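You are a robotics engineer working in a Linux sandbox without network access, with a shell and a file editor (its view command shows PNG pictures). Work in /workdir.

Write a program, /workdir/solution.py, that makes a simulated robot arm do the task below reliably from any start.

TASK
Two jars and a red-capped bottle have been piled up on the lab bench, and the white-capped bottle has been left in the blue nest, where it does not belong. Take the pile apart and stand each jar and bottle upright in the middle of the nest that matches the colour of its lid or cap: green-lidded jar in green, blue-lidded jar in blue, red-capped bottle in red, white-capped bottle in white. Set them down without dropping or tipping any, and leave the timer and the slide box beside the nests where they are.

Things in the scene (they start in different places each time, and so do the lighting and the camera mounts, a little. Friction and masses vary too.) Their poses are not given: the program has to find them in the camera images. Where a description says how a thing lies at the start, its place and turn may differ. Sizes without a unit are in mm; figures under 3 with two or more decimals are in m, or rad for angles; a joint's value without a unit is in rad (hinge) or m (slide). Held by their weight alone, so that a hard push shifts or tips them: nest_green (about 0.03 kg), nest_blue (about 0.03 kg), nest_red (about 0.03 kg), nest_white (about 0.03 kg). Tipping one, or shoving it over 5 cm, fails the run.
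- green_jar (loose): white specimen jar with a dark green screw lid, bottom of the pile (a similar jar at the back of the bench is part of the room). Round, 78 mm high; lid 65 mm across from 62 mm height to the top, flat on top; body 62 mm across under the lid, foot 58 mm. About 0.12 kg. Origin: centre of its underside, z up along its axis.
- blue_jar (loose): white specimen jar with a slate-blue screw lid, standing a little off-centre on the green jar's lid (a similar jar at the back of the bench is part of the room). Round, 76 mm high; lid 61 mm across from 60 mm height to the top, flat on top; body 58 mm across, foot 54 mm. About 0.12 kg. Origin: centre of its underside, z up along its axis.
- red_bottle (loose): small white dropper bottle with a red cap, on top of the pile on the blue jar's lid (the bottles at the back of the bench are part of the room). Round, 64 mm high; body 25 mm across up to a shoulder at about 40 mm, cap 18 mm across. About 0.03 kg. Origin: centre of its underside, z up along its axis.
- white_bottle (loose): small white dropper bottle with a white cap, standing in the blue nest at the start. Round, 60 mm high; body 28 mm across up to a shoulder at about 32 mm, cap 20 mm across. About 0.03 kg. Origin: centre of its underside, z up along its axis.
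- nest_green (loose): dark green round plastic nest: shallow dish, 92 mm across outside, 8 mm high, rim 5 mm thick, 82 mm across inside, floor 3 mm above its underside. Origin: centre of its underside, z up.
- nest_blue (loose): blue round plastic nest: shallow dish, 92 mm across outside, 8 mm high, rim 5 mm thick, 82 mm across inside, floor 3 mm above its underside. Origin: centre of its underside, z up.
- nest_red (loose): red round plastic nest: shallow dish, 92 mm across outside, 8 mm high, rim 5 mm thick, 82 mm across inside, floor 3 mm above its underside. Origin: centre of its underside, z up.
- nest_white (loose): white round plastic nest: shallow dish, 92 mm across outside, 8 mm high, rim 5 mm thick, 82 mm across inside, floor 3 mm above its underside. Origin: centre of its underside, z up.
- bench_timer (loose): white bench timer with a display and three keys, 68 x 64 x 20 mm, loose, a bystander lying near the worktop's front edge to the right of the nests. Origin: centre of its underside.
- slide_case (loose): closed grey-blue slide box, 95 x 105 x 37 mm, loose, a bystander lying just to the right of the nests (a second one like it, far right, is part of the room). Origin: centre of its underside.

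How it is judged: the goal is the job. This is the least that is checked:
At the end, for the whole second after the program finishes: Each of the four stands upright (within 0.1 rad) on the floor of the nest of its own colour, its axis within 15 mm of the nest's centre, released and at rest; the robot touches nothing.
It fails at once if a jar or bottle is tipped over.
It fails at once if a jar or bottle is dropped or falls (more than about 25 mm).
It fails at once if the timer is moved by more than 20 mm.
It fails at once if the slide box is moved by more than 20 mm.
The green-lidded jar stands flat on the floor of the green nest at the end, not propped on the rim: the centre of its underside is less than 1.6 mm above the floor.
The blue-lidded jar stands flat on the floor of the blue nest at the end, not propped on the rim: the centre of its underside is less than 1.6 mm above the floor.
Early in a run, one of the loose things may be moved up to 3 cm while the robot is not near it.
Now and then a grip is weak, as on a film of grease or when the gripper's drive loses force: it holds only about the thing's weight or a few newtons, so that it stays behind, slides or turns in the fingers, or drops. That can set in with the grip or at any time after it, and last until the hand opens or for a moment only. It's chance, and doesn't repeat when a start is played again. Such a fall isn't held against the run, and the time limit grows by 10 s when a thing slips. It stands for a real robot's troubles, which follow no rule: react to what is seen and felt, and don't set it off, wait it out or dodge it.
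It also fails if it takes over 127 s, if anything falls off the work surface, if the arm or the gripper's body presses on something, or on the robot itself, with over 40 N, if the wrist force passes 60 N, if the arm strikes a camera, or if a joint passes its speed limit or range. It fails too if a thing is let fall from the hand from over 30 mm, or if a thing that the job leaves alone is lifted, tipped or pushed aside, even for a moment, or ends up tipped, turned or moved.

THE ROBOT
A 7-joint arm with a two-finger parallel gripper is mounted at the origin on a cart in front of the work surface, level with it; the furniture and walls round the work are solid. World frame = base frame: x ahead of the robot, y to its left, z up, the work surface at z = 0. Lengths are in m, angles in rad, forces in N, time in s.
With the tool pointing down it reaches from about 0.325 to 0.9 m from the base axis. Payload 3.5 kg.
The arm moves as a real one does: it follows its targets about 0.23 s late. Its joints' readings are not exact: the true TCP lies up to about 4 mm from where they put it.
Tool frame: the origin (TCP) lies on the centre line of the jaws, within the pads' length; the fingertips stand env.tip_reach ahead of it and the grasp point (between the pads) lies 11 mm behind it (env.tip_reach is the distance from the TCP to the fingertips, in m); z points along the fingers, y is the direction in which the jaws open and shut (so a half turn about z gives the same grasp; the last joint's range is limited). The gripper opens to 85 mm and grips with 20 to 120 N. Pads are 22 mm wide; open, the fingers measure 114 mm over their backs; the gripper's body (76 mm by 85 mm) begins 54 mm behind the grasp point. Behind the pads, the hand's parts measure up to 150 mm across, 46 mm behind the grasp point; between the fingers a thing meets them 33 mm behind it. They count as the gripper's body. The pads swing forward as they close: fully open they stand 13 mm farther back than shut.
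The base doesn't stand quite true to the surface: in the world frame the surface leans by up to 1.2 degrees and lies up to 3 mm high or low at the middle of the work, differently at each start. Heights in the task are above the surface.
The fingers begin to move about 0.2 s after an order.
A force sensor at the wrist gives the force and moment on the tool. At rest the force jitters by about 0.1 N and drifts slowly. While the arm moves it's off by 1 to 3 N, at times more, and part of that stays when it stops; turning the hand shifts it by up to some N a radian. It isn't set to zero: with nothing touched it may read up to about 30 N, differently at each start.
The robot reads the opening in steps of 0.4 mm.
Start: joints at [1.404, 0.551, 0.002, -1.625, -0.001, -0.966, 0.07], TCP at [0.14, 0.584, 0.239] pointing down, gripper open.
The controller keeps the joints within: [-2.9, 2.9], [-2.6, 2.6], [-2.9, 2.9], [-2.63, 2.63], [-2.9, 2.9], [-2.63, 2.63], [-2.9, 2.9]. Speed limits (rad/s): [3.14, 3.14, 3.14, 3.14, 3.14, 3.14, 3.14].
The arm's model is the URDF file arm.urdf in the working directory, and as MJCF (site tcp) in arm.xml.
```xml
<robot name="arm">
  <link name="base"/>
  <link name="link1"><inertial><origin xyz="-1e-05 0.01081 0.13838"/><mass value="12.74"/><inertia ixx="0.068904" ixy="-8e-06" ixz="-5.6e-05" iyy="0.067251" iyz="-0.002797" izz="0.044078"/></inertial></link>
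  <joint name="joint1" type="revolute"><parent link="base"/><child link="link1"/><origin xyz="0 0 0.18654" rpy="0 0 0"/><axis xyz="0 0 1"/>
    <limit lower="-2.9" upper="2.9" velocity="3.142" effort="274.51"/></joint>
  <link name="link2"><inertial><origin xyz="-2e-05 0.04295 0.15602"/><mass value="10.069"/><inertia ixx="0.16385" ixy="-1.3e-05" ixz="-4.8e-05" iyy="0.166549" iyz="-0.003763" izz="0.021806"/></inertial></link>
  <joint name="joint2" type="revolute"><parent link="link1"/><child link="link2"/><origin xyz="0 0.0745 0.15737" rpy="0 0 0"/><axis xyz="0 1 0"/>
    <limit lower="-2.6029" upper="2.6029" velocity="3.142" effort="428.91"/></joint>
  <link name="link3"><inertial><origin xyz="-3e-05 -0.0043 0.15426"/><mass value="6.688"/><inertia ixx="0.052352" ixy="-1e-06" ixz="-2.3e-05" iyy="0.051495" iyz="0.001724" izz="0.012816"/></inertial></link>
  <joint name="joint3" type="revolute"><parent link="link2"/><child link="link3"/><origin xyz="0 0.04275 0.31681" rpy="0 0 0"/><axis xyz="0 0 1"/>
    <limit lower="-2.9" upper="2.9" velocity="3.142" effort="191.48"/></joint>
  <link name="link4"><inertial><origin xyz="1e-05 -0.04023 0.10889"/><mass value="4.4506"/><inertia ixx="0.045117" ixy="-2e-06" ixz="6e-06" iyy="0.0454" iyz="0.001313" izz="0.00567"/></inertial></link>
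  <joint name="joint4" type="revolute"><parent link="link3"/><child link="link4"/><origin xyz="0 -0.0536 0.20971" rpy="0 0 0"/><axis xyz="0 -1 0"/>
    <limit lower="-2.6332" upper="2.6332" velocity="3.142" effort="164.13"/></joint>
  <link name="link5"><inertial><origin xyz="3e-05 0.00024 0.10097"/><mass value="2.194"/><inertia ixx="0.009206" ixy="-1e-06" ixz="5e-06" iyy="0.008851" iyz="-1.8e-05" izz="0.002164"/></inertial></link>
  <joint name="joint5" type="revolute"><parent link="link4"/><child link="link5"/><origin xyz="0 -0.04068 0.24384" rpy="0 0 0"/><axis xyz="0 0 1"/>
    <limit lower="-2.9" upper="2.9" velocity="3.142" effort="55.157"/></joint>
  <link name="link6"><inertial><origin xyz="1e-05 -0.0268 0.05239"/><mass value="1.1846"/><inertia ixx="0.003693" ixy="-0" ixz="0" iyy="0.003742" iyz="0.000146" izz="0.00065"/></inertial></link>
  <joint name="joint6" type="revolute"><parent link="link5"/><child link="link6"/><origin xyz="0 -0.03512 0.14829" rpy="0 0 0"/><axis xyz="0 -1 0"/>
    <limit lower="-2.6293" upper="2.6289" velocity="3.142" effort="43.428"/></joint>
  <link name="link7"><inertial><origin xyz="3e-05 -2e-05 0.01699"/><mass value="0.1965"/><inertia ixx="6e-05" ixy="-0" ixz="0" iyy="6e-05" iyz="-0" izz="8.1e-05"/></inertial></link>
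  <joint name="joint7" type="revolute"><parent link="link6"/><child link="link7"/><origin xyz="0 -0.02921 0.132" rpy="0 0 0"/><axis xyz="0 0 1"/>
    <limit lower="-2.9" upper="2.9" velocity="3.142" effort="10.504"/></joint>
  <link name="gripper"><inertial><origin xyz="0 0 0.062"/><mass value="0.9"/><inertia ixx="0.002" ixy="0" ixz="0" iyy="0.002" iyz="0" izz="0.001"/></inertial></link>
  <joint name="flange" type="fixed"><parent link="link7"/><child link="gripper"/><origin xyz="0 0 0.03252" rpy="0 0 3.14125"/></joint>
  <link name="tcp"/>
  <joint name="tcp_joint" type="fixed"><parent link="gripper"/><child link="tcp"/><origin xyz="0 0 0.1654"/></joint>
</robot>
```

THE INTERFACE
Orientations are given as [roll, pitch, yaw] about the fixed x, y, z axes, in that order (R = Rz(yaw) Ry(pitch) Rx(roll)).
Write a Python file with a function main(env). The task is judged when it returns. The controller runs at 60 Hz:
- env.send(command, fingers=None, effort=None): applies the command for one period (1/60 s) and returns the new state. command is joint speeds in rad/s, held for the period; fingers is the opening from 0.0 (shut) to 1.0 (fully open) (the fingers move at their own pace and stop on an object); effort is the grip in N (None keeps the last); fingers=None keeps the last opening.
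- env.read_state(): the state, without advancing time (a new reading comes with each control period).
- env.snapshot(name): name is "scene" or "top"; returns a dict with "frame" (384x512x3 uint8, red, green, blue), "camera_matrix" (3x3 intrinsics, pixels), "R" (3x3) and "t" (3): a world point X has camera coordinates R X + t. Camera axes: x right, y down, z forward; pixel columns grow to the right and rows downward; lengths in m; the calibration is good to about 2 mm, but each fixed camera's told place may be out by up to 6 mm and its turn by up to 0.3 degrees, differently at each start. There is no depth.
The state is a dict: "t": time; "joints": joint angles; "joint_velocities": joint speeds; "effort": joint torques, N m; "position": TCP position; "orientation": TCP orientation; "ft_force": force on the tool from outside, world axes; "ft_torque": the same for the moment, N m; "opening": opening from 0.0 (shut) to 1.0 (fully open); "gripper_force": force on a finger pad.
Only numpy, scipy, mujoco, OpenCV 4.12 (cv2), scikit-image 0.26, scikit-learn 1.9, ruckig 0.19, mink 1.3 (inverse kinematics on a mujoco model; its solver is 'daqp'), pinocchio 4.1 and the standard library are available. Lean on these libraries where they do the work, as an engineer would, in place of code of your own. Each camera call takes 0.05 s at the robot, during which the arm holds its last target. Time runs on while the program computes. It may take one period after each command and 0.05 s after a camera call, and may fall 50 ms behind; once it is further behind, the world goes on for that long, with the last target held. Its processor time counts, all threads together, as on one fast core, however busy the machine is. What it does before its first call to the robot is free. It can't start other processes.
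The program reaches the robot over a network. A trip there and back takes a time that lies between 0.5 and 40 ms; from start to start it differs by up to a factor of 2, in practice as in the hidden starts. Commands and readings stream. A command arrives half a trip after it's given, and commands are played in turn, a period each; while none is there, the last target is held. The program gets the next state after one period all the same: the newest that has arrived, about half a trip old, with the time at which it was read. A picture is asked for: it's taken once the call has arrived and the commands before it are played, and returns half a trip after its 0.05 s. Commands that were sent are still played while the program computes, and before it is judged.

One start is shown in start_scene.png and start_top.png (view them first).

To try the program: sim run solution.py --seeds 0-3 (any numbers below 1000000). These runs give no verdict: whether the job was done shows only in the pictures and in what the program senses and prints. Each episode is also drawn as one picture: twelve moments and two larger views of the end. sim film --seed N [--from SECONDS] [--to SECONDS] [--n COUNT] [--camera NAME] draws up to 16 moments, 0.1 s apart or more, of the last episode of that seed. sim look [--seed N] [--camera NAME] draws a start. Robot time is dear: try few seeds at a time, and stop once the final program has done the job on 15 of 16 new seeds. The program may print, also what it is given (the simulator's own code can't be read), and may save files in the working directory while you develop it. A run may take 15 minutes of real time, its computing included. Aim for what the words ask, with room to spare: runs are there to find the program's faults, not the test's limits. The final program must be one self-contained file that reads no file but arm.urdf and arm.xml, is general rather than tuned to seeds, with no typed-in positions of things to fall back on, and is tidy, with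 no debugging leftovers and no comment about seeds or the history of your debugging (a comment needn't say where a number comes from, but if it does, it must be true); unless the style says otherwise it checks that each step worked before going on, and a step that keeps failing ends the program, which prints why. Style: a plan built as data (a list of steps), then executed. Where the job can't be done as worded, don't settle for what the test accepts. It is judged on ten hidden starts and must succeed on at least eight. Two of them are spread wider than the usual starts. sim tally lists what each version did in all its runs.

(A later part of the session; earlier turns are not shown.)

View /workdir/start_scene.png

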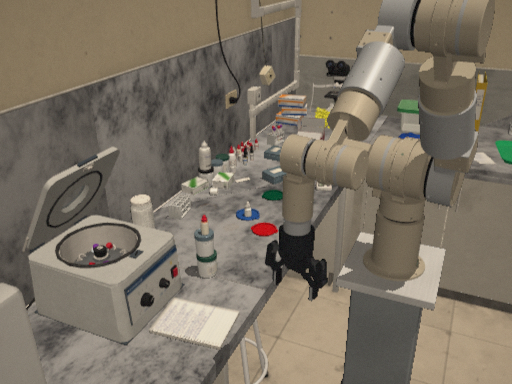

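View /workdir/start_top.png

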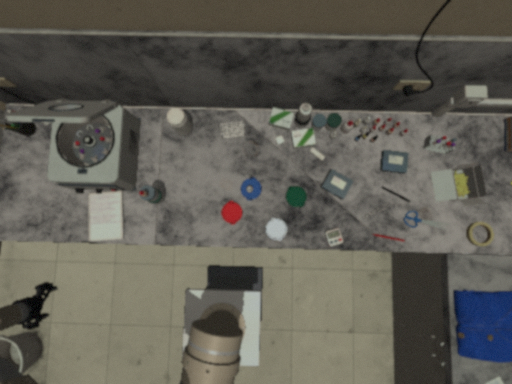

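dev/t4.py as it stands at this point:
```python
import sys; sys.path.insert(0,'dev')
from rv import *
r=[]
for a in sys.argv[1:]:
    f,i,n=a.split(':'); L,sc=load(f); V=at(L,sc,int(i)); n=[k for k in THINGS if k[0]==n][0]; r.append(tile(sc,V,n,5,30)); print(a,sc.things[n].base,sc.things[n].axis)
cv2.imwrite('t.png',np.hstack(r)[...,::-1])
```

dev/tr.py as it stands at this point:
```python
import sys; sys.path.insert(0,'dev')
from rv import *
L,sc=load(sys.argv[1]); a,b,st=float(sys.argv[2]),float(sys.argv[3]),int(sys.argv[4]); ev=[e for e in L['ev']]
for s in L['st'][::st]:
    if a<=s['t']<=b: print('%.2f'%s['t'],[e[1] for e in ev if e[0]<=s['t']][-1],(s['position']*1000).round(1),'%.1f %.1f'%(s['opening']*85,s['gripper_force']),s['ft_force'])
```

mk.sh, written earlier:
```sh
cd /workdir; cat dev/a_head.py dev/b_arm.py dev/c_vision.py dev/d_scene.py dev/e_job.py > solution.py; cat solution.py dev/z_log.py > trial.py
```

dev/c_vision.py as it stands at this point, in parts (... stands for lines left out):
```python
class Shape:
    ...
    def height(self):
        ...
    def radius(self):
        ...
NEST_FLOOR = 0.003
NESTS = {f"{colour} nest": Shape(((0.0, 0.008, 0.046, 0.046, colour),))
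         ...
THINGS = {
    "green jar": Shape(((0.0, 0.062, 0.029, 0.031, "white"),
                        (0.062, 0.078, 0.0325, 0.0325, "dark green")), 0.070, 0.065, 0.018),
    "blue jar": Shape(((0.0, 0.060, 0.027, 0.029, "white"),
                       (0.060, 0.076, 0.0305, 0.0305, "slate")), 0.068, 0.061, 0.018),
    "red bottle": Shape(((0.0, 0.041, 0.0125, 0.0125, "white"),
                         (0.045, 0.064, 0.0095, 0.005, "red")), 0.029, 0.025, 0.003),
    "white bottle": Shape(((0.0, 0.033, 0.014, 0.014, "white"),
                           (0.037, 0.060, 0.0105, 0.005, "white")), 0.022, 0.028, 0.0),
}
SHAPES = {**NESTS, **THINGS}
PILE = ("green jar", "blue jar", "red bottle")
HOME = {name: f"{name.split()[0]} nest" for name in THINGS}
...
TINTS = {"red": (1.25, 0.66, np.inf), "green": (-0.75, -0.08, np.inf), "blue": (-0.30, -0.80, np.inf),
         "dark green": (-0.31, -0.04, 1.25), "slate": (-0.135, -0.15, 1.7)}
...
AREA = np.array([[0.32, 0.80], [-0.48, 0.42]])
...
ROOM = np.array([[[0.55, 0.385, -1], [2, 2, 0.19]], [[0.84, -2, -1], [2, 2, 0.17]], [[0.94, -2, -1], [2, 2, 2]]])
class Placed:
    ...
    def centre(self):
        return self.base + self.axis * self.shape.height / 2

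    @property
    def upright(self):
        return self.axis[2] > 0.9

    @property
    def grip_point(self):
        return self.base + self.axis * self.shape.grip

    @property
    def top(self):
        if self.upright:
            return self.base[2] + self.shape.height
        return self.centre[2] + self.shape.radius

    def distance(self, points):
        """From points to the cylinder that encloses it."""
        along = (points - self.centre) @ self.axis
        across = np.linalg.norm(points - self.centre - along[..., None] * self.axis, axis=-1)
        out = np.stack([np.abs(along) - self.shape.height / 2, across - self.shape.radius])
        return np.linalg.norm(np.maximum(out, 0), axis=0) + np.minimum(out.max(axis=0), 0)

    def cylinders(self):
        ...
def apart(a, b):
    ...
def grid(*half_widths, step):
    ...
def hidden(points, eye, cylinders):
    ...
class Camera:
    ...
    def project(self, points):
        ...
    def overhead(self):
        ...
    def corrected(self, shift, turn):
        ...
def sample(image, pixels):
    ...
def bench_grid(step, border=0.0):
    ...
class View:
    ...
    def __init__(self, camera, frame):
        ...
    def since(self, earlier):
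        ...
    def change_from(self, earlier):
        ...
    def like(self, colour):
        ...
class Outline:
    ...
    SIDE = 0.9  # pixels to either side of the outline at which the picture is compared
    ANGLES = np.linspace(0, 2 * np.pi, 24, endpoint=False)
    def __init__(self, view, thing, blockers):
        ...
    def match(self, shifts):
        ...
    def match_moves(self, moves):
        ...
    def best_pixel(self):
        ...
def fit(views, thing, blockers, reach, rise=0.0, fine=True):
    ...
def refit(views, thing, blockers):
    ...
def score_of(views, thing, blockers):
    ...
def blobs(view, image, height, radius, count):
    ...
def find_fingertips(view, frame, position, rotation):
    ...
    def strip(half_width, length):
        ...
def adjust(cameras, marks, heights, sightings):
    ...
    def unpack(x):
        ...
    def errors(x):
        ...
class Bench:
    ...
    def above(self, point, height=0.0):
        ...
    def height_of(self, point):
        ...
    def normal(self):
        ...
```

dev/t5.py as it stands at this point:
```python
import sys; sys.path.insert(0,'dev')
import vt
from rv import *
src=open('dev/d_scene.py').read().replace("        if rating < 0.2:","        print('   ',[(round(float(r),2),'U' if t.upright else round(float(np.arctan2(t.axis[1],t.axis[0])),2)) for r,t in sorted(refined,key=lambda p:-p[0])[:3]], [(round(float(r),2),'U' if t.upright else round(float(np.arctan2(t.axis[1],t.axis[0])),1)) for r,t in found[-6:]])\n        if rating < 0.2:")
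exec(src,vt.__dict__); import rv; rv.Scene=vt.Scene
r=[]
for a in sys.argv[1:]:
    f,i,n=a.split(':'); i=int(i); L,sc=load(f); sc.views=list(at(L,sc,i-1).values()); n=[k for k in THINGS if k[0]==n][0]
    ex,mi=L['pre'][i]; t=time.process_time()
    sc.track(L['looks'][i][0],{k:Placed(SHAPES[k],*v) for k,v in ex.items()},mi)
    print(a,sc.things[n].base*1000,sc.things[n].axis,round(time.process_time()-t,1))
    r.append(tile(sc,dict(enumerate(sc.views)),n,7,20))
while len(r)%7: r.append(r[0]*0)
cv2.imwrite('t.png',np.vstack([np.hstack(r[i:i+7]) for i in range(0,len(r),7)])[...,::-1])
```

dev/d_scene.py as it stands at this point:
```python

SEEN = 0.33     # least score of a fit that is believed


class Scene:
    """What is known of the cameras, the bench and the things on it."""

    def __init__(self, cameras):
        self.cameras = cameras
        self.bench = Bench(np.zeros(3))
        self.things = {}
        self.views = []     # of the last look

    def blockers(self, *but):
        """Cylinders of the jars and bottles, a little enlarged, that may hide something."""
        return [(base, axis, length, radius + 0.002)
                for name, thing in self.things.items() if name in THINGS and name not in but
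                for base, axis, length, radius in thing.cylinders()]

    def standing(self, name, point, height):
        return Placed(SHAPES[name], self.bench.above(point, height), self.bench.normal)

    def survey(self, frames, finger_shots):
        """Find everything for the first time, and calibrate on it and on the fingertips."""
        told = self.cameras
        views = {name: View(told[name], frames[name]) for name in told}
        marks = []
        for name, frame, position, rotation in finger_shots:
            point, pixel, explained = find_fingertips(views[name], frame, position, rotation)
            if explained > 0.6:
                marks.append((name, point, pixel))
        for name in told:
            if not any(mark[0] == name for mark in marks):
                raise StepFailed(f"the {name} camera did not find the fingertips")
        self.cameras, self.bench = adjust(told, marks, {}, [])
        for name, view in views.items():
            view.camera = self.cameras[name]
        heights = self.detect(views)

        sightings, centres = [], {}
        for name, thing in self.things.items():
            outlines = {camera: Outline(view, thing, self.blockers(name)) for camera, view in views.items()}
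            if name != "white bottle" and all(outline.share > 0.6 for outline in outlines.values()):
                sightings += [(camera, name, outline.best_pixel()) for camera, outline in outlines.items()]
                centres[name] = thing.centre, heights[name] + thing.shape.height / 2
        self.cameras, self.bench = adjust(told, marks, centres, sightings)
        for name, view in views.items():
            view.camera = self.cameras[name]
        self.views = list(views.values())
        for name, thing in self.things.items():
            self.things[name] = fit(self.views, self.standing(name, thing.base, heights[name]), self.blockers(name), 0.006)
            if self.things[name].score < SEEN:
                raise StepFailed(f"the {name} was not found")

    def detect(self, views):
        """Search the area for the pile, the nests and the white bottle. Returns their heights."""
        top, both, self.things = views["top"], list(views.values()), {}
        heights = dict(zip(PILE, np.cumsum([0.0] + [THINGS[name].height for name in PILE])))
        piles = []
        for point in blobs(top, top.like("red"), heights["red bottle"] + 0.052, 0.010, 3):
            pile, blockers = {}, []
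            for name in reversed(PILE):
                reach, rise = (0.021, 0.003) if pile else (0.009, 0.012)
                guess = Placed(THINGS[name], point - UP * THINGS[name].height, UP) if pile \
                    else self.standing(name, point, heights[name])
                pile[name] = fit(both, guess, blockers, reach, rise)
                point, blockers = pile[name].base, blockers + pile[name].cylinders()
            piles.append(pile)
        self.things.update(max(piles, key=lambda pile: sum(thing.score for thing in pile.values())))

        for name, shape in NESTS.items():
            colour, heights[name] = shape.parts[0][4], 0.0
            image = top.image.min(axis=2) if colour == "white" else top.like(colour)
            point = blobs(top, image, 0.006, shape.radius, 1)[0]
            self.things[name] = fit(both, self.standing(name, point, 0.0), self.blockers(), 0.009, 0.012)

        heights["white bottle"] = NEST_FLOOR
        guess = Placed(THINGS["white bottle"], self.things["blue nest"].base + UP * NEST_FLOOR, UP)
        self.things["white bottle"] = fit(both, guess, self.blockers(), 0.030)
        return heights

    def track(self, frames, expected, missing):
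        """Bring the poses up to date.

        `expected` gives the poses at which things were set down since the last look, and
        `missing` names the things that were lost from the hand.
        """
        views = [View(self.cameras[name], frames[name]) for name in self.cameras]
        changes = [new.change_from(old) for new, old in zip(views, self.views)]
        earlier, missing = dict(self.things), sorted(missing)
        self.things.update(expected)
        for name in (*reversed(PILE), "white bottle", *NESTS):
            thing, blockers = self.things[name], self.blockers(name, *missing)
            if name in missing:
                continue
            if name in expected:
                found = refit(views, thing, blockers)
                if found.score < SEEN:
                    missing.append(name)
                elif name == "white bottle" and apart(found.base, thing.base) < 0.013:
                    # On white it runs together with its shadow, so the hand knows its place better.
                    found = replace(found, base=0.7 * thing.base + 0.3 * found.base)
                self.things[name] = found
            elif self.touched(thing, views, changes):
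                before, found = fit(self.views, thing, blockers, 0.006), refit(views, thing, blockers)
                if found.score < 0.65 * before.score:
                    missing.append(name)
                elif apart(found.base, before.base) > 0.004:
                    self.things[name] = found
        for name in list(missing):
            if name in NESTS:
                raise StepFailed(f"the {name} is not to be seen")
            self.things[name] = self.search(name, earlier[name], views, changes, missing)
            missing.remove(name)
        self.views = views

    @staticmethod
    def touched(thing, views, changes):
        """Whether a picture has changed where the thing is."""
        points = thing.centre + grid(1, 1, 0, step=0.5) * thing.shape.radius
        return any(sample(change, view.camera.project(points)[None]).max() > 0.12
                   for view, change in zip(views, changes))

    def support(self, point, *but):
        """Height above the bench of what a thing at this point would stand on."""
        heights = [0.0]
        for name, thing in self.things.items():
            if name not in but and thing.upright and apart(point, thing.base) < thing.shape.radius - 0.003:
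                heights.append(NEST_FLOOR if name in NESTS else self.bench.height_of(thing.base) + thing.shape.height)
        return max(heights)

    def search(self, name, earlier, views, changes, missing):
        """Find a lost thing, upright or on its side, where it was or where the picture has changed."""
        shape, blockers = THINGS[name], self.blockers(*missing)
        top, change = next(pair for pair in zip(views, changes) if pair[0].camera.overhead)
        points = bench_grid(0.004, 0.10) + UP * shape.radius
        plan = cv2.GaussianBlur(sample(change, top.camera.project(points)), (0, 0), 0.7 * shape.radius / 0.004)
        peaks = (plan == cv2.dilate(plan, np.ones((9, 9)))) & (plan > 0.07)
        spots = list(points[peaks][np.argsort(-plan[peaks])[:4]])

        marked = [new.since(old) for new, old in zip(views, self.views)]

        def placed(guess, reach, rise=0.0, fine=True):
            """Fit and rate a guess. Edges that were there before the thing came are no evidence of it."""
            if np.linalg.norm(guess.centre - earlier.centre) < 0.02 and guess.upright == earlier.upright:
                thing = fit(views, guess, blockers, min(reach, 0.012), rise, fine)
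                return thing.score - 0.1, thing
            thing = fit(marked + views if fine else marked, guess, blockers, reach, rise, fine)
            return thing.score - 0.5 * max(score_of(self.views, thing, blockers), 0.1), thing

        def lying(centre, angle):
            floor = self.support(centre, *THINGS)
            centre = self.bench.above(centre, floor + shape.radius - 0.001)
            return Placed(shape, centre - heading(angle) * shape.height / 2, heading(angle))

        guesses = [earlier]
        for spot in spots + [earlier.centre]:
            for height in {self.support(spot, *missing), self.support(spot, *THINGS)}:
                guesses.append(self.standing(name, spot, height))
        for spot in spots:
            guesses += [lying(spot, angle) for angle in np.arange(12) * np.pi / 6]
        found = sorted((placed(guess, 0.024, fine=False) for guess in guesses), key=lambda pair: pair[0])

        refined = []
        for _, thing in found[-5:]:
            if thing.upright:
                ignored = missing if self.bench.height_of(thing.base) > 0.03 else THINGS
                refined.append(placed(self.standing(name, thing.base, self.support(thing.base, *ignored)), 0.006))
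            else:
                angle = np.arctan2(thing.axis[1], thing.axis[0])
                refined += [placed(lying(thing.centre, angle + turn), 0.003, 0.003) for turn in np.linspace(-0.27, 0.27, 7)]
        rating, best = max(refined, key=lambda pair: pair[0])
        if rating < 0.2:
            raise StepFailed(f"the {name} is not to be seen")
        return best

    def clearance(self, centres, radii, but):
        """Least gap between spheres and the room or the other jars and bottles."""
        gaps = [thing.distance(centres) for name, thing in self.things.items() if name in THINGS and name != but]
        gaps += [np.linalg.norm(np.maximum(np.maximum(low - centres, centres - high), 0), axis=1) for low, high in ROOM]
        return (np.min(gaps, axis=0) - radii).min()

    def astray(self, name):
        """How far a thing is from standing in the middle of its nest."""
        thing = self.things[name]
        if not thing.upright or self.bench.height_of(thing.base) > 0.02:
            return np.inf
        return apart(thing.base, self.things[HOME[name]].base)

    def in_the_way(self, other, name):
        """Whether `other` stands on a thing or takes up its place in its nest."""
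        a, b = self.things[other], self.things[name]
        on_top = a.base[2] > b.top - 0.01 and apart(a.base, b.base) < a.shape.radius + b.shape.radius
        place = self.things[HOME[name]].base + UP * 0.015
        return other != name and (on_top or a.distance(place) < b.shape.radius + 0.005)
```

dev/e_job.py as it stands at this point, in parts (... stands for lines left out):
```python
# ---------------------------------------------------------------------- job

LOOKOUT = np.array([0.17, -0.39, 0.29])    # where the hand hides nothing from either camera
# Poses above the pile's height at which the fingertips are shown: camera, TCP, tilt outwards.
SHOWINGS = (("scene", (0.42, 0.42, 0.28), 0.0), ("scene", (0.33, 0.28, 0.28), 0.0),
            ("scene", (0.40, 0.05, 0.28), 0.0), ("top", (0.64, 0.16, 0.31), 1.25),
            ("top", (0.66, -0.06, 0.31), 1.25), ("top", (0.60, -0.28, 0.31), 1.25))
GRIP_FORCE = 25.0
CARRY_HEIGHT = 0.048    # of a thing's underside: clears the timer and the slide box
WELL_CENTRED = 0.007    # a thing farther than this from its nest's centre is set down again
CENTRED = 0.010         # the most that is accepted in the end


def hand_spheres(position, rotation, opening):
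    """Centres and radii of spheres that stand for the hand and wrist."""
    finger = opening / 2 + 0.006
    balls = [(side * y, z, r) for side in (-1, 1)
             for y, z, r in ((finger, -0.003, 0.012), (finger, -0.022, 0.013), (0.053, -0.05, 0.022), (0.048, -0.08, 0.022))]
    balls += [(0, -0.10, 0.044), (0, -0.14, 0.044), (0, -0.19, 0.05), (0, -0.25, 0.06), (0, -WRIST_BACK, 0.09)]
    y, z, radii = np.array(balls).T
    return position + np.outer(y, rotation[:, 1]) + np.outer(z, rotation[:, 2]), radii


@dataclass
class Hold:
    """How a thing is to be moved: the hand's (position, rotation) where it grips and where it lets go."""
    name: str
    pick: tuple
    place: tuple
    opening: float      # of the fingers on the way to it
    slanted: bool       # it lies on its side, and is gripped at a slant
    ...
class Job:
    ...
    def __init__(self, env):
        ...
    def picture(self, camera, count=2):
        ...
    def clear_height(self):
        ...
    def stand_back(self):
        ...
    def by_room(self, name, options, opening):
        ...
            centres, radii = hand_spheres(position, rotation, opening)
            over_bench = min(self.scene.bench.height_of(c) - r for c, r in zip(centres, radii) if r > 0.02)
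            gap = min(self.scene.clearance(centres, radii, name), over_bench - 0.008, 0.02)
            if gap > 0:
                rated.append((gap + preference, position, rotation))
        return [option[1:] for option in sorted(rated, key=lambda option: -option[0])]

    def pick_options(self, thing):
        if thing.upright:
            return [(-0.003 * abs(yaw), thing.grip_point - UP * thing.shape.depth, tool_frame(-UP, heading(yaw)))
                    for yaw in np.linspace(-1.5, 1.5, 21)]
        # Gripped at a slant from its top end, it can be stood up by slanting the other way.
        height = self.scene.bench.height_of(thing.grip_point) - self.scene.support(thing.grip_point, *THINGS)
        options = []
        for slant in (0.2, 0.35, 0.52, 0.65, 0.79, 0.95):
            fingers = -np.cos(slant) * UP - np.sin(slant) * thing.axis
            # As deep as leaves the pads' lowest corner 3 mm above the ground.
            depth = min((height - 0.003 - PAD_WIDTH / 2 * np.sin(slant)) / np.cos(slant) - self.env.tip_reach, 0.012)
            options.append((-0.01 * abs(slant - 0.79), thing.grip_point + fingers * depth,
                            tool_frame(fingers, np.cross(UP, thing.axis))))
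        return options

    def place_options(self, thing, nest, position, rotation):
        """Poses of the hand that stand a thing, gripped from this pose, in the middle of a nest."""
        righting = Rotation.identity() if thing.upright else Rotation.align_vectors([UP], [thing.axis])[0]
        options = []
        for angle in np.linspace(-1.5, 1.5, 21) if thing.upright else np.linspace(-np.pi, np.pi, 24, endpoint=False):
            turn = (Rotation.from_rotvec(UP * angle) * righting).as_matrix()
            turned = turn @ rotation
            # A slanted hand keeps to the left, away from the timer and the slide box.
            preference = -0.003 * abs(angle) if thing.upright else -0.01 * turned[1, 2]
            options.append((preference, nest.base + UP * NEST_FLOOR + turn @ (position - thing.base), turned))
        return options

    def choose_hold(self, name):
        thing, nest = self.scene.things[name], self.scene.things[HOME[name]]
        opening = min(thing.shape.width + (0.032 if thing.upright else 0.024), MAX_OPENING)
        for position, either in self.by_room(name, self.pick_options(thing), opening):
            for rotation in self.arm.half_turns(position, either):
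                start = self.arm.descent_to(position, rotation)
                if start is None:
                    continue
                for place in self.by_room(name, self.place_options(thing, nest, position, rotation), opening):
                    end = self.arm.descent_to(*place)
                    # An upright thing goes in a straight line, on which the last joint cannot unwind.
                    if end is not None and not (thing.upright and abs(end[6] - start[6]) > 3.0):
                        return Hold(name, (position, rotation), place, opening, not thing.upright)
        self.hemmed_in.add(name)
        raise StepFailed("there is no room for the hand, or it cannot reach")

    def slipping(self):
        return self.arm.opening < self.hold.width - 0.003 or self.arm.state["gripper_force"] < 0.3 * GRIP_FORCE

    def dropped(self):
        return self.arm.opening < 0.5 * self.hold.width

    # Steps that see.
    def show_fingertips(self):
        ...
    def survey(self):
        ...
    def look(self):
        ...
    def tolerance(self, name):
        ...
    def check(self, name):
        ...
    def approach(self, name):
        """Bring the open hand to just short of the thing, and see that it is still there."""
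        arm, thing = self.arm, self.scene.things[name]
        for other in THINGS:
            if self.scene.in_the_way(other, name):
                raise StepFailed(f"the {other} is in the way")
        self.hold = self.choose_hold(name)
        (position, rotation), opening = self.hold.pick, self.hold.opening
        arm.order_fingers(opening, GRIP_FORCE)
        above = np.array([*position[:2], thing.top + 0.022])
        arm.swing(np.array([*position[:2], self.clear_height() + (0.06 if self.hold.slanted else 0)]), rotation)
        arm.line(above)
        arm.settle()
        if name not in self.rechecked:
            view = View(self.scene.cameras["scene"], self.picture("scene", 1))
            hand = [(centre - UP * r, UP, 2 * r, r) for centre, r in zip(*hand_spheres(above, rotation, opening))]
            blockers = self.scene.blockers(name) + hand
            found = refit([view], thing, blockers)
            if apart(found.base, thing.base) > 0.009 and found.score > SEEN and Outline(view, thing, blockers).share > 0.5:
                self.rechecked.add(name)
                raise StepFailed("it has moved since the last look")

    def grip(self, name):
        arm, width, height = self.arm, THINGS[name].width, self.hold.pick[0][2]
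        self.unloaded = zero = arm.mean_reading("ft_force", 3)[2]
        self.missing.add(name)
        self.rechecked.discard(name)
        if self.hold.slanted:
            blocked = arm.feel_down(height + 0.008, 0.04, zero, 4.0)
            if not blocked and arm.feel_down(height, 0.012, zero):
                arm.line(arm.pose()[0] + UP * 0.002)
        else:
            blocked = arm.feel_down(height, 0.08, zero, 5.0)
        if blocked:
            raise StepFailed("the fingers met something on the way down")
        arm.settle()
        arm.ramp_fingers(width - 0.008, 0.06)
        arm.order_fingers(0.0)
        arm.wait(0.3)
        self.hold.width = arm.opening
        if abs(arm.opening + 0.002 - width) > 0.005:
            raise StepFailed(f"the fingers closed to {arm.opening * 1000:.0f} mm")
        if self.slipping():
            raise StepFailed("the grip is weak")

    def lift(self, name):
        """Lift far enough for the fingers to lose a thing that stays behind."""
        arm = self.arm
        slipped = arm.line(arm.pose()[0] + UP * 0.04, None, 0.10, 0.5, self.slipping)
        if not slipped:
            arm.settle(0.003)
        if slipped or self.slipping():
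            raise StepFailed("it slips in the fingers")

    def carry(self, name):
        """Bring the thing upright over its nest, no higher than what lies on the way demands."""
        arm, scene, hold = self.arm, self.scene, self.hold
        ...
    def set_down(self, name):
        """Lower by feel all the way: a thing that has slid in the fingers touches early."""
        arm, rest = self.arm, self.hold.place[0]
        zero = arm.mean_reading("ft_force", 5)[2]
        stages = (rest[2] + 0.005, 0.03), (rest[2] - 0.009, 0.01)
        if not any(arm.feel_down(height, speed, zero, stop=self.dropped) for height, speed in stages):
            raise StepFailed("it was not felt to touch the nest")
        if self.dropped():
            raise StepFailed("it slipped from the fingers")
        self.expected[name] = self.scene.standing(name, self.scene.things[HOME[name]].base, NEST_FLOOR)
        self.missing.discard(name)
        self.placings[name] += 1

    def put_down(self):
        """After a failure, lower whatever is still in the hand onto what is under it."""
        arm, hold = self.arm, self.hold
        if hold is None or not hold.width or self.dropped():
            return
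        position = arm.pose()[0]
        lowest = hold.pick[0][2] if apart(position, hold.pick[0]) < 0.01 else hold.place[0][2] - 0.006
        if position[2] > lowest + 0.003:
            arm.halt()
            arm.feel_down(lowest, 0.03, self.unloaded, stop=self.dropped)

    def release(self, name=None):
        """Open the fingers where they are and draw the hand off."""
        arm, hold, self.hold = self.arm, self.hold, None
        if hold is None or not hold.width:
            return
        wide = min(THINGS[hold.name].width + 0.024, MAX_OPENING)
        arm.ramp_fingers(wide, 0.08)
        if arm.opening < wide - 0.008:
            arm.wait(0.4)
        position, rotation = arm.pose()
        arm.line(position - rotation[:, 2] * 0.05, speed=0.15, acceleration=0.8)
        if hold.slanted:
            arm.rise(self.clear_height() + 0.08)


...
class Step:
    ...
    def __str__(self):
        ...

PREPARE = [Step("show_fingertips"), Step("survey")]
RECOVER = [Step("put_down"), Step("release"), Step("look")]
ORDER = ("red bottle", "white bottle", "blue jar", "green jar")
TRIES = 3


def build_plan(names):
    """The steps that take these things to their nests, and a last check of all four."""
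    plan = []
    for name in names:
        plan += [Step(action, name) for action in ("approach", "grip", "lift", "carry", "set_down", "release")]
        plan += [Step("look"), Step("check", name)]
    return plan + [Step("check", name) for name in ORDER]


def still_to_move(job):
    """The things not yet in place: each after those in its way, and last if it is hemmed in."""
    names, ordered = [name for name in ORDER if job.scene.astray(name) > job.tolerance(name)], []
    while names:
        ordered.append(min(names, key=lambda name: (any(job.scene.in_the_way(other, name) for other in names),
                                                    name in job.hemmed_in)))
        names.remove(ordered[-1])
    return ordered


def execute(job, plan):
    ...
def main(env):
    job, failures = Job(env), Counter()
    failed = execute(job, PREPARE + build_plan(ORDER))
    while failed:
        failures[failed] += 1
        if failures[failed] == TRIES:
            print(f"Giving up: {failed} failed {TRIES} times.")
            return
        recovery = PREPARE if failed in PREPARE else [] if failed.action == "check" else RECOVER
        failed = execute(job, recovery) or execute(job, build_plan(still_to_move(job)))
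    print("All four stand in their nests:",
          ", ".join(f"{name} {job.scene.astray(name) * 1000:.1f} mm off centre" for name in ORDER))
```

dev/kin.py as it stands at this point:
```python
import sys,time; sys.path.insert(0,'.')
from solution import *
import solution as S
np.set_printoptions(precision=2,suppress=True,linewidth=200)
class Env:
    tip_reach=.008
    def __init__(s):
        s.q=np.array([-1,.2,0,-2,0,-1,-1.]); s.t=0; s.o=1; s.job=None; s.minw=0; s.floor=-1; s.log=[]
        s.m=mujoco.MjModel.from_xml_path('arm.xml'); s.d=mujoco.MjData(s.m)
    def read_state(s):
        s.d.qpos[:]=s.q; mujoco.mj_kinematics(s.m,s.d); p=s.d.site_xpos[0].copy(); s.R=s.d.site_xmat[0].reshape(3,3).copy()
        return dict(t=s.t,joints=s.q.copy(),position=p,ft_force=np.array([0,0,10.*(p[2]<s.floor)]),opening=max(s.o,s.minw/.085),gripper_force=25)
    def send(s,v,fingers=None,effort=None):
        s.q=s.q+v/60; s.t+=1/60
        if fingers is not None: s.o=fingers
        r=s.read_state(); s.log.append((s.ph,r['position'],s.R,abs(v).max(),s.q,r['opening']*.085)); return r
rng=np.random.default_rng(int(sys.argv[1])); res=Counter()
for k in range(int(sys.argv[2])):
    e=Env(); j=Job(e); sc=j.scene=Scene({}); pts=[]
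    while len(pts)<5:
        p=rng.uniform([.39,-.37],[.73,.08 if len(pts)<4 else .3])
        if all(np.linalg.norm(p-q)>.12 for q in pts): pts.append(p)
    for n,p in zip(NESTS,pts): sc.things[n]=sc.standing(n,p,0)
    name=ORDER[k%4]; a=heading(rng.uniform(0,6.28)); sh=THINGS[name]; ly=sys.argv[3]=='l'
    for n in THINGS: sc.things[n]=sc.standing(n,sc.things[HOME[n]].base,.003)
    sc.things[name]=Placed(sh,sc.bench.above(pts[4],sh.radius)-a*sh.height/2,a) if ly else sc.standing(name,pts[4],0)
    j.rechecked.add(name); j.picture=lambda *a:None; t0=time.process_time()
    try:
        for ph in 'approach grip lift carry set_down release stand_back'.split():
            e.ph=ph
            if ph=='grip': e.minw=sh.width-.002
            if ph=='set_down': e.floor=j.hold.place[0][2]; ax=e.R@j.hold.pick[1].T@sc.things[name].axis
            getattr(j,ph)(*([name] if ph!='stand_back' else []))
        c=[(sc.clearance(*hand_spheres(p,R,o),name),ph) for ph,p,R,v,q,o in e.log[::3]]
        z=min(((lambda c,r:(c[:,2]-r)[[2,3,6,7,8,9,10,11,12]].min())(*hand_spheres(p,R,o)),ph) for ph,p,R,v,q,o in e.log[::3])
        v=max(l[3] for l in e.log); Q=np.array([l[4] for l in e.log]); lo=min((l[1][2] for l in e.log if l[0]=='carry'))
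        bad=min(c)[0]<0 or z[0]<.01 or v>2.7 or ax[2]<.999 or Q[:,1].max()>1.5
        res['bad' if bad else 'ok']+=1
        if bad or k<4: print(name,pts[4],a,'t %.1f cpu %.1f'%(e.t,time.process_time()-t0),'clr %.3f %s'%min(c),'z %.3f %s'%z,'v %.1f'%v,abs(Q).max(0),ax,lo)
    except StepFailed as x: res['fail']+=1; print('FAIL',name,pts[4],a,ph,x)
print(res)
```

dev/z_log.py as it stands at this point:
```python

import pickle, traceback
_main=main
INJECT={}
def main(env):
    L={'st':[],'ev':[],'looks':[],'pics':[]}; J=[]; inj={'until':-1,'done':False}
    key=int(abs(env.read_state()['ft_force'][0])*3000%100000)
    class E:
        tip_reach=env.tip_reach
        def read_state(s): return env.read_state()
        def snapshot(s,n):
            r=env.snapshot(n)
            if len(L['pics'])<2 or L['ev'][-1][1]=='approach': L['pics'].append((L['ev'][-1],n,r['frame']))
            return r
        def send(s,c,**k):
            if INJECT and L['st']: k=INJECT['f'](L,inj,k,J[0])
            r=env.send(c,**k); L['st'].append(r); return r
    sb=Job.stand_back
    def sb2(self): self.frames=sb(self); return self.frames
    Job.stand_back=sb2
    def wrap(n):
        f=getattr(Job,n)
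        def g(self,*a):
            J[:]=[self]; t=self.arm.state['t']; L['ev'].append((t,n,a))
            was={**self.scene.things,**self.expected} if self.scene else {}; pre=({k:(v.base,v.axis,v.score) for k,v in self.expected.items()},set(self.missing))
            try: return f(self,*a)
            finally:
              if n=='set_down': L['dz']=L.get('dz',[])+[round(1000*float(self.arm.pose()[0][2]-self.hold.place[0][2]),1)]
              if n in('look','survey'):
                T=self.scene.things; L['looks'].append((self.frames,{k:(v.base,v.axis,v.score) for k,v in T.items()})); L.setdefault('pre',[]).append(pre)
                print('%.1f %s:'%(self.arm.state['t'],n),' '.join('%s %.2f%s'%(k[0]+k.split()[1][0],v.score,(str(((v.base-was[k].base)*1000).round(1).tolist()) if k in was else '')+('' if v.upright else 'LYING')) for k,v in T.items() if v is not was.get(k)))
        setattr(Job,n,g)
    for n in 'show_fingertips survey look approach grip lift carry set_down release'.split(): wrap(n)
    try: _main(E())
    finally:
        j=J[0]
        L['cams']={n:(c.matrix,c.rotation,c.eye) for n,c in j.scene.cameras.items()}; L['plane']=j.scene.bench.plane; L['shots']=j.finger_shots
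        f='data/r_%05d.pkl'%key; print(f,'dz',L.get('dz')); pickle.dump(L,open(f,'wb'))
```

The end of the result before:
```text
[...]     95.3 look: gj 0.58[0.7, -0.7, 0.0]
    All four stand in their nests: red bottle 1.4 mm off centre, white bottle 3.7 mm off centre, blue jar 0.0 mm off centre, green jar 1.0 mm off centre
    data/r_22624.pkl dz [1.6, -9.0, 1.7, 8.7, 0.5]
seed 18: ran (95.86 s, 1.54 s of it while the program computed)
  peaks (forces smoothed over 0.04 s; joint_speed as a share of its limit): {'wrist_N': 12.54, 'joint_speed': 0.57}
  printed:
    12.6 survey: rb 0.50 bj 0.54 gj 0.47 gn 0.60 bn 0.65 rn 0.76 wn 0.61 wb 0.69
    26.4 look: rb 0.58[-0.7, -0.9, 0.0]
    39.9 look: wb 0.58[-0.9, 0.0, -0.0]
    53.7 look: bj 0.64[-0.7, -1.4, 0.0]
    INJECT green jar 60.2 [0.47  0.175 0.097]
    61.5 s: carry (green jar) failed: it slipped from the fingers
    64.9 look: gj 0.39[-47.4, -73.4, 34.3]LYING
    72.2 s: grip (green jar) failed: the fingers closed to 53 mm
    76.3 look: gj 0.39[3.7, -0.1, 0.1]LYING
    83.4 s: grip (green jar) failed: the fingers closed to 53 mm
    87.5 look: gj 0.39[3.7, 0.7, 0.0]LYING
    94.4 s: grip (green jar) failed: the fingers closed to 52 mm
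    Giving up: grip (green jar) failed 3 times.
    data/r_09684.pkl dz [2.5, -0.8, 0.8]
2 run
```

```bash
cd /workdir; python3 dev/t4.py 04655:3:b 04655:6:b 03779:2:w 03779:4:w 10092:3:w 22624:4:g 09684:4:g; python3 dev/tr.py 22624 32 39 10; sim film --seed 18 --from 69 --to 74 --n 6 --camera scene
```

View /workdir/t.png

```text
04655:3:b [0.51 0.1  0.03] [-0.5   0.87  0.  ]
04655:6:b [0.51 0.1  0.03] [-0.42  0.91  0.  ]
03779:2:w [ 0.58 -0.09  0.01] [-0.34 -0.94  0.  ]
03779:4:w [ 0.62 -0.15 -0.  ] [-0.01 -0.02  1.  ]
10092:3:w [ 0.64 -0.12 -0.  ] [-0.01  0.    1.  ]
22624:4:g [0.6  0.12 0.03] [ 0.7  -0.71  0.  ]
09684:4:g [0.43 0.13 0.03] [-0.42  0.91  0.  ]
32.11 grip [ 407.6 -423.8   16.4] 26.7 10.1 [ 7.44  0.81 -1.77]
32.27 lift [ 407.6 -423.8   16.4] 26.7 10.1 [ 7.53  0.77 -1.88]
32.44 lift [ 407.  -423.1   17.4] 26.7 10.0 [ 7.5   1.34 -3.25]
32.61 lift [ 406.9 -423.1   28.1] 26.7 10.0 [ 7.1  1.1 -2.8]
32.77 lift [ 407.6 -423.8   43.4] 26.7 10.0 [ 7.79  1.27 -2.55]
32.94 lift [ 407.9 -424.1   53. ] 26.7 10.0 [ 7.25  0.92 -2.43]
33.11 carry [ 407.3 -423.6   55.1] 26.7 10.0 [ 7.52  1.14 -2.75]
33.27 carry [ 407.  -423.3   59.3] 26.7 10.0 [ 7.7   1.34 -2.87]
33.44 carry [ 407.8 -424.1   66.5] 26.7 10.0 [ 7.66  0.72 -2.36]
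33.61 carry [ 409.1 -422.    68.3] 26.7 10.0 [ 7.26  0.27 -2.62]
33.77 carry [ 416.9 -404.8   68.3] 26.7 10.0 [ 6.86  0.46 -3.23]
33.94 carry [ 434.9 -370.7   68.7] 26.7 10.0 [ 8.25  0.96 -2.77]
34.11 carry [ 456.5 -328.9   69. ] 26.7 10.0 [ 7.45  1.58 -2.57]
34.27 carry [ 478.5 -285.    69.1] 26.7 10.0 [ 7.32  1.49 -2.91]
34.44 carry [ 500.6 -240.7   69.2] 26.7 10.0 [ 7.02  1.48 -1.62]
34.61 carry [ 522.6 -196.2   69.7] 26.7 10.0 [ 7.87  0.32 -3.43]
34.77 carry [ 544.7 -151.7   69.6] 26.7 10.0 [ 7.15  1.29 -2.33]
34.94 carry [ 566.6 -107.5   69.5] 26.7 10.0 [ 7.8   0.5  -2.53]
35.11 carry [584.6 -69.9  69.2] 26.7 10.0 [ 8.16  2.05 -1.95]
35.27 carry [593.5 -51.1  68.9] 26.7 10.0 [ 7.37  1.7  -2.87]
35.44 carry [596.  -46.9  68.8] 26.7 10.0 [ 7.49  1.06 -2.52]
35.61 set_down [596.9 -45.7  68.9] 26.7 10.0 [ 7.38  1.11 -2.59]
35.77 set_down [597.2 -45.   68.8] 26.7 10.0 [ 7.34  1.16 -2.67]
35.94 set_down [597.2 -44.4  68.1] 26.7 10.0 [ 7.45  1.06 -2.41]
36.11 set_down [597.9 -44.2  64.5] 26.7 10.0 [ 7.18  1.   -2.97]
36.27 set_down [597.7 -44.1  59.7] 26.7 10.0 [ 7.16  1.33 -2.62]
36.44 set_down [597.6 -44.1  54.8] 26.7 10.0 [ 7.78  1.21 -2.6 ]
36.61 set_down [597.6 -44.1  49.8] 26.7 10.0 [ 7.43  1.15 -2.69]
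36.77 set_down [597.6 -44.   44.9] 26.7 10.0 [ 7.56  1.22 -2.39]
36.94 set_down [597.6 -44.   39.9] 26.7 10.0 [ 7.22  1.02 -2.73]
37.11 set_down [597.6 -44.   34.9] 26.7 10.0 [ 7.44  1.37 -2.46]
37.27 set_down [597.3 -44.   30.6] 26.7 10.0 [ 7.53  1.48 -2.57]
37.44 set_down [597.6 -44.   29. ] 26.7 10.0 [ 7.71  1.18 -2.58]
37.61 set_down [597.6 -44.   27.4] 26.7 10.0 [ 7.51  1.16 -2.59]
37.77 set_down [597.6 -44.   25.6] 26.7 10.0 [ 7.28  1.09 -2.64]
37.94 set_down [597.6 -44.   23.9] 26.7 10.0 [ 7.27  1.17 -2.54]
38.11 set_down [597.6 -44.1  22.4] 26.7 10.4 [ 7.05  1.57 -1.17]
38.27 set_down [597.6 -44.1  20.7] 26.7 11.2 [ 7.4   1.14 -1.1 ]
38.44 set_down [597.6 -44.   19. ] 26.7 11.9 [ 7.28  1.46 -1.46]
38.61 set_down [597.6 -44.   17.3] 26.7 10.1 [ 7.25  1.25 -1.43]
38.77 release [597.6 -44.   15.7] 27.1 10.1 [ 7.62  1.42 -1.49]
38.94 release [597.8 -44.1  15.4] 27.5 0.0 [ 7.68  1.26 -1.99]
picture: /workdir/pics/part_1_18.png
```

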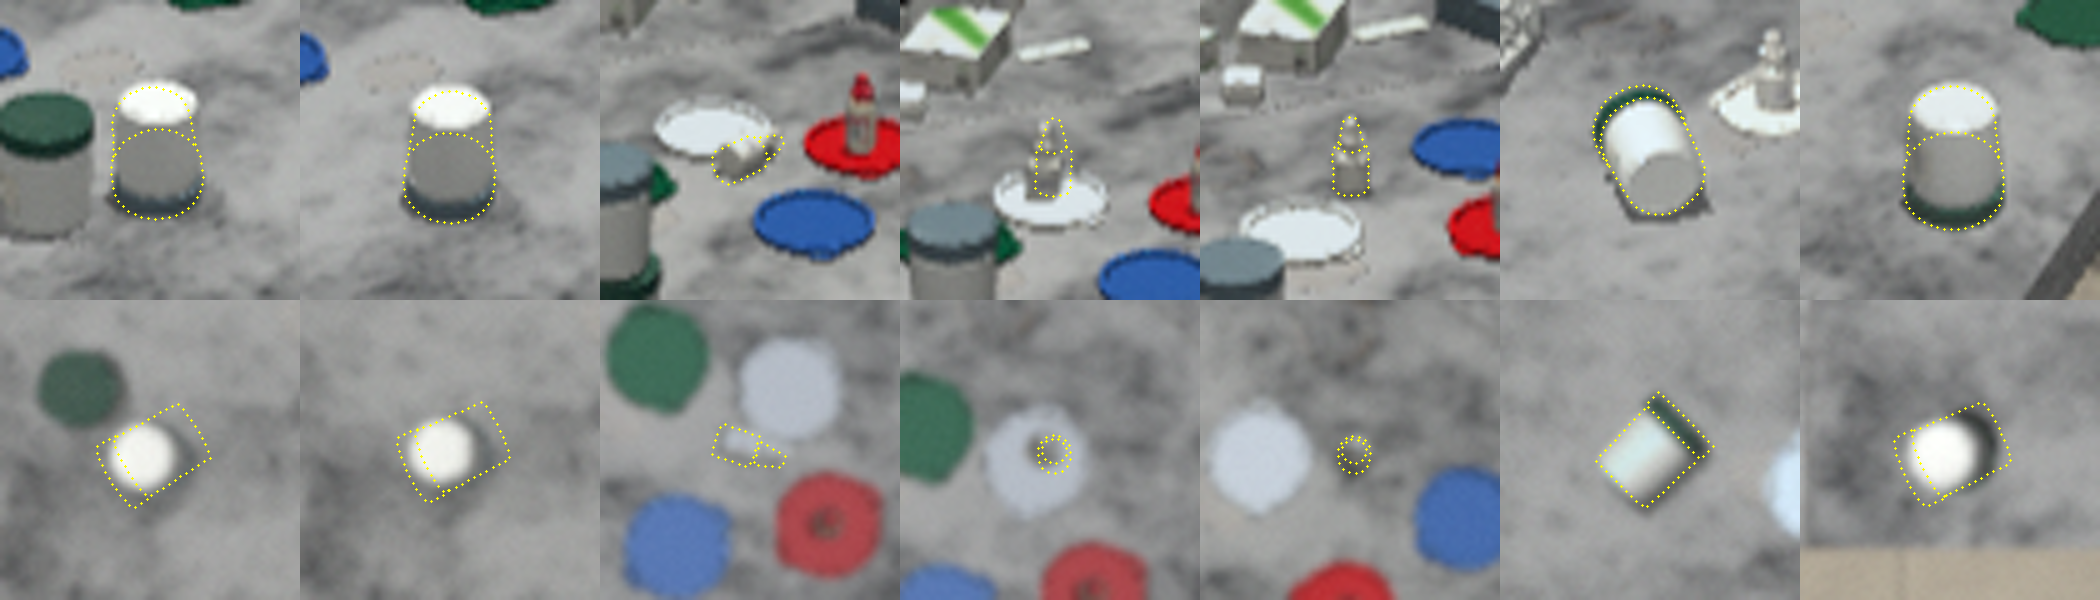

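```bash
cd /workdir; python3 - <<'E'
def rep(a,b):
    global s
    assert a in s,a
    s=s.replace(a,b)
p='dev/c_vision.py'; s=open(p).read()
rep(s[s.index("    @property\n    def grip_point"):s.index("    def distance(")],'''    @property
    def inverted(self):
        return self.axis[2] < -0.9

    @property
    def lying(self):
        return not (self.upright or self.inverted)

    @property
    def top(self):
        return self.centre[2] + (self.shape.radius if self.lying else self.shape.height / 2)

    @property
    def grip(self):
        """The point at which it is gripped, and its width there."""
        if self.inverted:
            return self.base + self.axis * 0.016, 2 * self.shape.parts[0][2] + 0.001
        return self.base + self.axis * self.shape.grip, self.shape.width

''')
rep('''PILE = (''','''JARS = ("green jar", "blue jar")
PILE = (''')
open(p,'w').write(s)
p='dev/d_scene.py'; s=open(p).read()
rep("and guess.upright == earlier.upright:","and abs(guess.axis[2] - earlier.axis[2]) < 0.5:")
rep('''        guesses = [earlier]
''','''        def inverted(point):
            return Placed(shape, self.bench.above(point, self.support(point, *THINGS) + shape.height), -UP)

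        guesses = [earlier]
''')
rep('''            guesses += [lying(spot, angle) for angle in np.arange(12) * np.pi / 6]
''','''            guesses += [lying(spot, angle) for angle in np.arange(12) * np.pi / 6]
            if name in JARS:
                guesses.append(inverted(spot))
''')
rep('''            else:
                angle = np.arctan2''','''            elif thing.inverted:
                refined.append(placed(inverted(thing.base), 0.006))
            else:
                angle = np.arctan2''')
open(p,'w').write(s)
p='dev/e_job.py'; s=open(p).read()
rep(s[s.index("    def pick_options"):s.index("        for position, either in")],'''    def pick_options(self, thing):
        """Poses of the hand that grip a thing. Gripped at a slant, it can be given a quarter turn."""
        point = thing.grip[0]
        if thing.upright:
            return [(-0.003 * abs(yaw), point - UP * thing.shape.depth, tool_frame(-UP, heading(yaw)))
                    for yaw in np.linspace(-1.5, 1.5, 21)]
        if thing.inverted:
            slants = [unit(heading(angle) - UP) for angle in ALL_ROUND]
            return [(-0.01 * fingers[1], point + 0.008 * fingers, tool_frame(fingers, np.cross(UP, fingers)))
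                    for fingers in slants]
        height = self.scene.bench.height_of(point) - self.scene.support(point, *THINGS)
        options = []
        for slant in (0.2, 0.35, 0.52, 0.65, 0.79, 0.95):
            fingers = -np.cos(slant) * UP - np.sin(slant) * thing.axis
            # As deep as leaves the pads' lowest corner 3 mm above the ground.
            depth = min((height - 0.003 - PAD_WIDTH / 2 * np.sin(slant)) / np.cos(slant) - self.env.tip_reach, 0.012)
            options.append((-0.01 * abs(slant - 0.79), point + fingers * depth,
                            tool_frame(fingers, np.cross(UP, thing.axis))))
        return options

    def place_options(self, name, position, rotation):
        """Poses of the hand that stand a thing, gripped from this pose, in the middle of its nest.

        An inverted thing needs two quarter turns, so it is first laid on its side where it is.
        """
        scene, thing = self.scene, self.scene.things[name]
        if thing.inverted:
            righting = Rotation.align_vectors([rotation[:, 2] * [1, 1, 0]], [UP])[0]
            goal = scene.bench.above(thing.centre, scene.support(thing.centre, *THINGS) + thing.shape.radius)
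        else:
            righting = Rotation.identity() if thing.upright else Rotation.align_vectors([UP], [thing.axis])[0]
            goal = scene.things[HOME[name]].base + UP * (NEST_FLOOR + thing.shape.height / 2)
        options = []
        for angle in np.linspace(-1.5, 1.5, 21) if thing.upright else ALL_ROUND:
            turn = (Rotation.from_rotvec(UP * angle) * righting).as_matrix()
            turned = turn @ rotation
            # A slanted hand keeps to the left, away from the timer and the slide box.
            preference = -0.003 * abs(angle) if thing.upright else -0.01 * turned[1, 2]
            options.append((preference, goal + turn @ (position - thing.centre), turned))
        return options

    def choose_hold(self, name):
        thing = self.scene.things[name]
        opening = min(thing.shape.width + (0.032 if thing.upright else 0.024), MAX_OPENING)
''')
rep("self.place_options(thing, nest, position, rotation)","self.place_options(name, position, rotation)")
rep("CENTRED = 0.010 ","ALL_ROUND = np.linspace(-np.pi, np.pi, 24, endpoint=False)\nCENTRED = 0.010 ") if False else None
rep("GRIP_FORCE = 25.0\n","ALL_ROUND = np.linspace(-np.pi, np.pi, 24, endpoint=False)\nGRIP_FORCE = 25.0\n")
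rep("# it lies on its side, and is gripped at a slant","# it is not upright, and is gripped at a slant")
rep("arm, width, height = self.arm, THINGS[name].width,","arm, width, height = self.arm, self.scene.things[name].grip[1],")
rep('''        return self.arm.opening < self.hold.width - 0.003 or self.arm.state["gripper_force"] < 0.3 * GRIP_FORCE
''','''        return self.narrowed() or self.arm.state["gripper_force"] < 0.65 * GRIP_FORCE

    def narrowed(self):
        return self.arm.opening < self.hold.width - 0.003
''')
rep('''        if slipped or self.slipping():
''','''        if slipped or self.slipping():
            if self.narrowed():
                arm.wait(0.5)   # shutting fingers reach forward, so the hand must not come back yet
            else:
                arm.halt()
''')
rep('''            arm.halt()
            arm.feel_down(lowest''','''            arm.feel_down(lowest''')
rep('''        self.expected[name] = self.scene.standing(name, self.scene.things[HOME[name]].base, NEST_FLOOR)
        self.missing.discard(name)
        self.placings[name] += 1
''','''        if not self.scene.things[name].inverted:
            self.expected[name] = self.scene.standing(name, self.scene.things[HOME[name]].base, NEST_FLOOR)
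            self.missing.discard(name)
            self.placings[name] += 1
''')
rep('''            found = refit([view], thing, blockers)
            if apart(found.base, thing.base) > 0.009''','''            found, before = (refit([v], thing, blockers) for v in (view, self.scene.views[0]))
            if apart(found.base, before.base) > 0.009''')
rep('''def build_plan(names):
    """The steps that take these things to their nests, and a last check of all four."""
    plan = []
    for name in names:
        plan += [Step(action, name) for action in ("approach", "grip", "lift", "carry", "set_down", "release")]
        plan += [Step("look"), Step("check", name)]
''','''def build_plan(names, inverted=()):
    """The steps that take these things to their nests, and a last check of all four."""
    plan = []
    for name in names:
        move = [Step(action, name) for action in ("approach", "grip", "lift", "carry", "set_down")]
        move += [Step("release"), Step("look")]
        plan += move * (2 if name in inverted else 1) + [Step("check", name)]
''')
rep("def release(self, name=None):","def release(self):")
rep('''def still_to_move(job):
    """The things not yet in place: each after those in its way, and last if it is hemmed in."""''','''def replan(job):
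    """A plan for the things not yet in place: each after those in its way, and last if it is hemmed in."""''')
rep("    return ordered\n","    return build_plan(ordered, [name for name in ordered if job.scene.things[name].inverted])\n")
rep("build_plan(still_to_move(job))","replan(job)")
open(p,'w').write(s)
p='dev/kin.py'; s=open(p).read()
rep("    j.rechecked","    if sys.argv[3]=='i':\n        name=JARS[k%2]; sh=THINGS[name]\n        for n in THINGS: sc.things[n]=sc.standing(n,sc.things[HOME[n]].base,.003)\n        sc.things[name]=Placed(sh,sc.bench.above(pts[4],sh.height),-UP)\n    j.rechecked")
rep("e.minw=sh.width-.002","e.minw=sc.things[name].grip[1]-.002"); rep("if ph!='stand_back'","if ph not in('stand_back','release')"); rep("or ax[2]<.999","or (abs(ax[2])>.03 if sys.argv[3]=='i' else ax[2]<.999)")
rep("        c=[(sc","        if sys.argv[3]=='i':\n            ph='second'; sc.things[name]=Placed(sh,sc.bench.above(pts[4],sh.radius)-ax*sh.height/2,ax); j.choose_hold(name)\n        c=[(sc")
open(p,'w').write(s)
p='dev/z_log.py'; s=open(p).read(); rep("else 'LYING')","else 'LYING' if v.lying else 'INVERTED')"); open(p,'w').write(s)
E
sh mk.sh; export OMP_NUM_THREADS=1; python3 dev/kin.py 0 60 i & python3 dev/kin.py 2 40 l > /tmp/u.txt & python3 dev/t5.py 04655:3:b 09684:4:g 22624:4:g 07468:3:b >/tmp/v.txt; wait; tail -1 /tmp/u.txt; cat /tmp/v.txt
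```

```text
green jar [ 0.49 -0.09] [0.98 0.18 0.  ] t 16.6 cpu 1.0 clr 0.121 grip z 0.040 release v 1.9 [1.12 1.43 0.99 2.2  0.95 1.07 1.74] [ 0.5  -0.87 -0.  ] 0.07183685364933177
blue jar [0.69 0.26] [-0.63  0.78  0.  ] t 17.6 cpu 1.1 clr 0.031 set_down z 0.038 set_down v 1.6 [1.21 1.38 0.83 2.01 0.31 1.   2.04] [ 0.97 -0.26 -0.  ] 0.06984189091190303
green jar [0.54 0.16] [0.12 0.99 0.  ] t 16.8 cpu 1.2 clr 0.027 grip z 0.040 set_down v 1.5 [1.16 1.26 0.58 2.01 0.92 1.22 2.62] [ 0.5  -0.87 -0.  ] 0.07185667746490859
blue jar [0.43 0.05] [ 0.9  -0.44  0.  ] t 15.3 cpu 1.3 clr 0.060 set_down z 0.038 set_down v 1.5 [1.06 1.   0.28 2.09 0.72 1.38 2.73] [-0.26  0.97 -0.  ] 0.06984369040865786
FAIL green jar [0.71 0.28] [1.   0.09 0.  ] second there is no room for the hand, or it cannot reach
FAIL green jar [0.39 0.11] [-0.45 -0.89  0.  ] approach there is no room for the hand, or it cannot reach
FAIL blue jar [ 0.39 -0.05] [-0.78 -0.63  0.  ] approach there is no room for the hand, or it cannot reach
FAIL blue jar [0.4  0.01] [ 0.62 -0.78  0.  ] approach there is no room for the hand, or it cannot reach
Counter({'ok': 56, 'fail': 4})
Counter({'ok': 37, 'fail': 3})
    [(0.46, -3.14), (0.26, 2.09), (0.26, 2.0)] [(0.22, 1.6), (0.22, 1.0), (0.24, -1.0), (0.24, 2.1), (0.3, 'U'), (0.49, -3.1)]
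04655:3:b [485.  137.9  73.9] [-0. -0. -1.] 2.0
    [(0.47, -3.14), (0.34, 2.0), (0.32, 1.91)] [(0.21, -1.6), (0.21, -3.1), (0.3, 2.1), (0.31, 'U'), (0.33, -1.0), (0.5, -3.1)]
09684:4:g [410.   166.7   76.26] [-0. -0. -1.] 1.6
    [(0.42, -0.79), (0.41, -0.87), (0.41, -0.7)] [(0.22, -3.1), (0.23, 2.6), (0.25, 0.0), (0.31, 0.5), (0.32, -0.5), (0.35, -1.0)]
22624:4:g [597.95 124.6   30.2 ] [ 0.7  -0.71  0.  ] 2.4
    [(0.46, -1.82), (0.46, -1.75), (0.46, -1.84)] [(0.27, 1.0), (0.29, 0.5), (0.29, -2.6), (0.3, 1.6), (0.34, -1.6), (0.35, -2.1)]
07468:3:b [698.53 -41.92  27.16] [-0.25 -0.97  0.  ] 2.3
```

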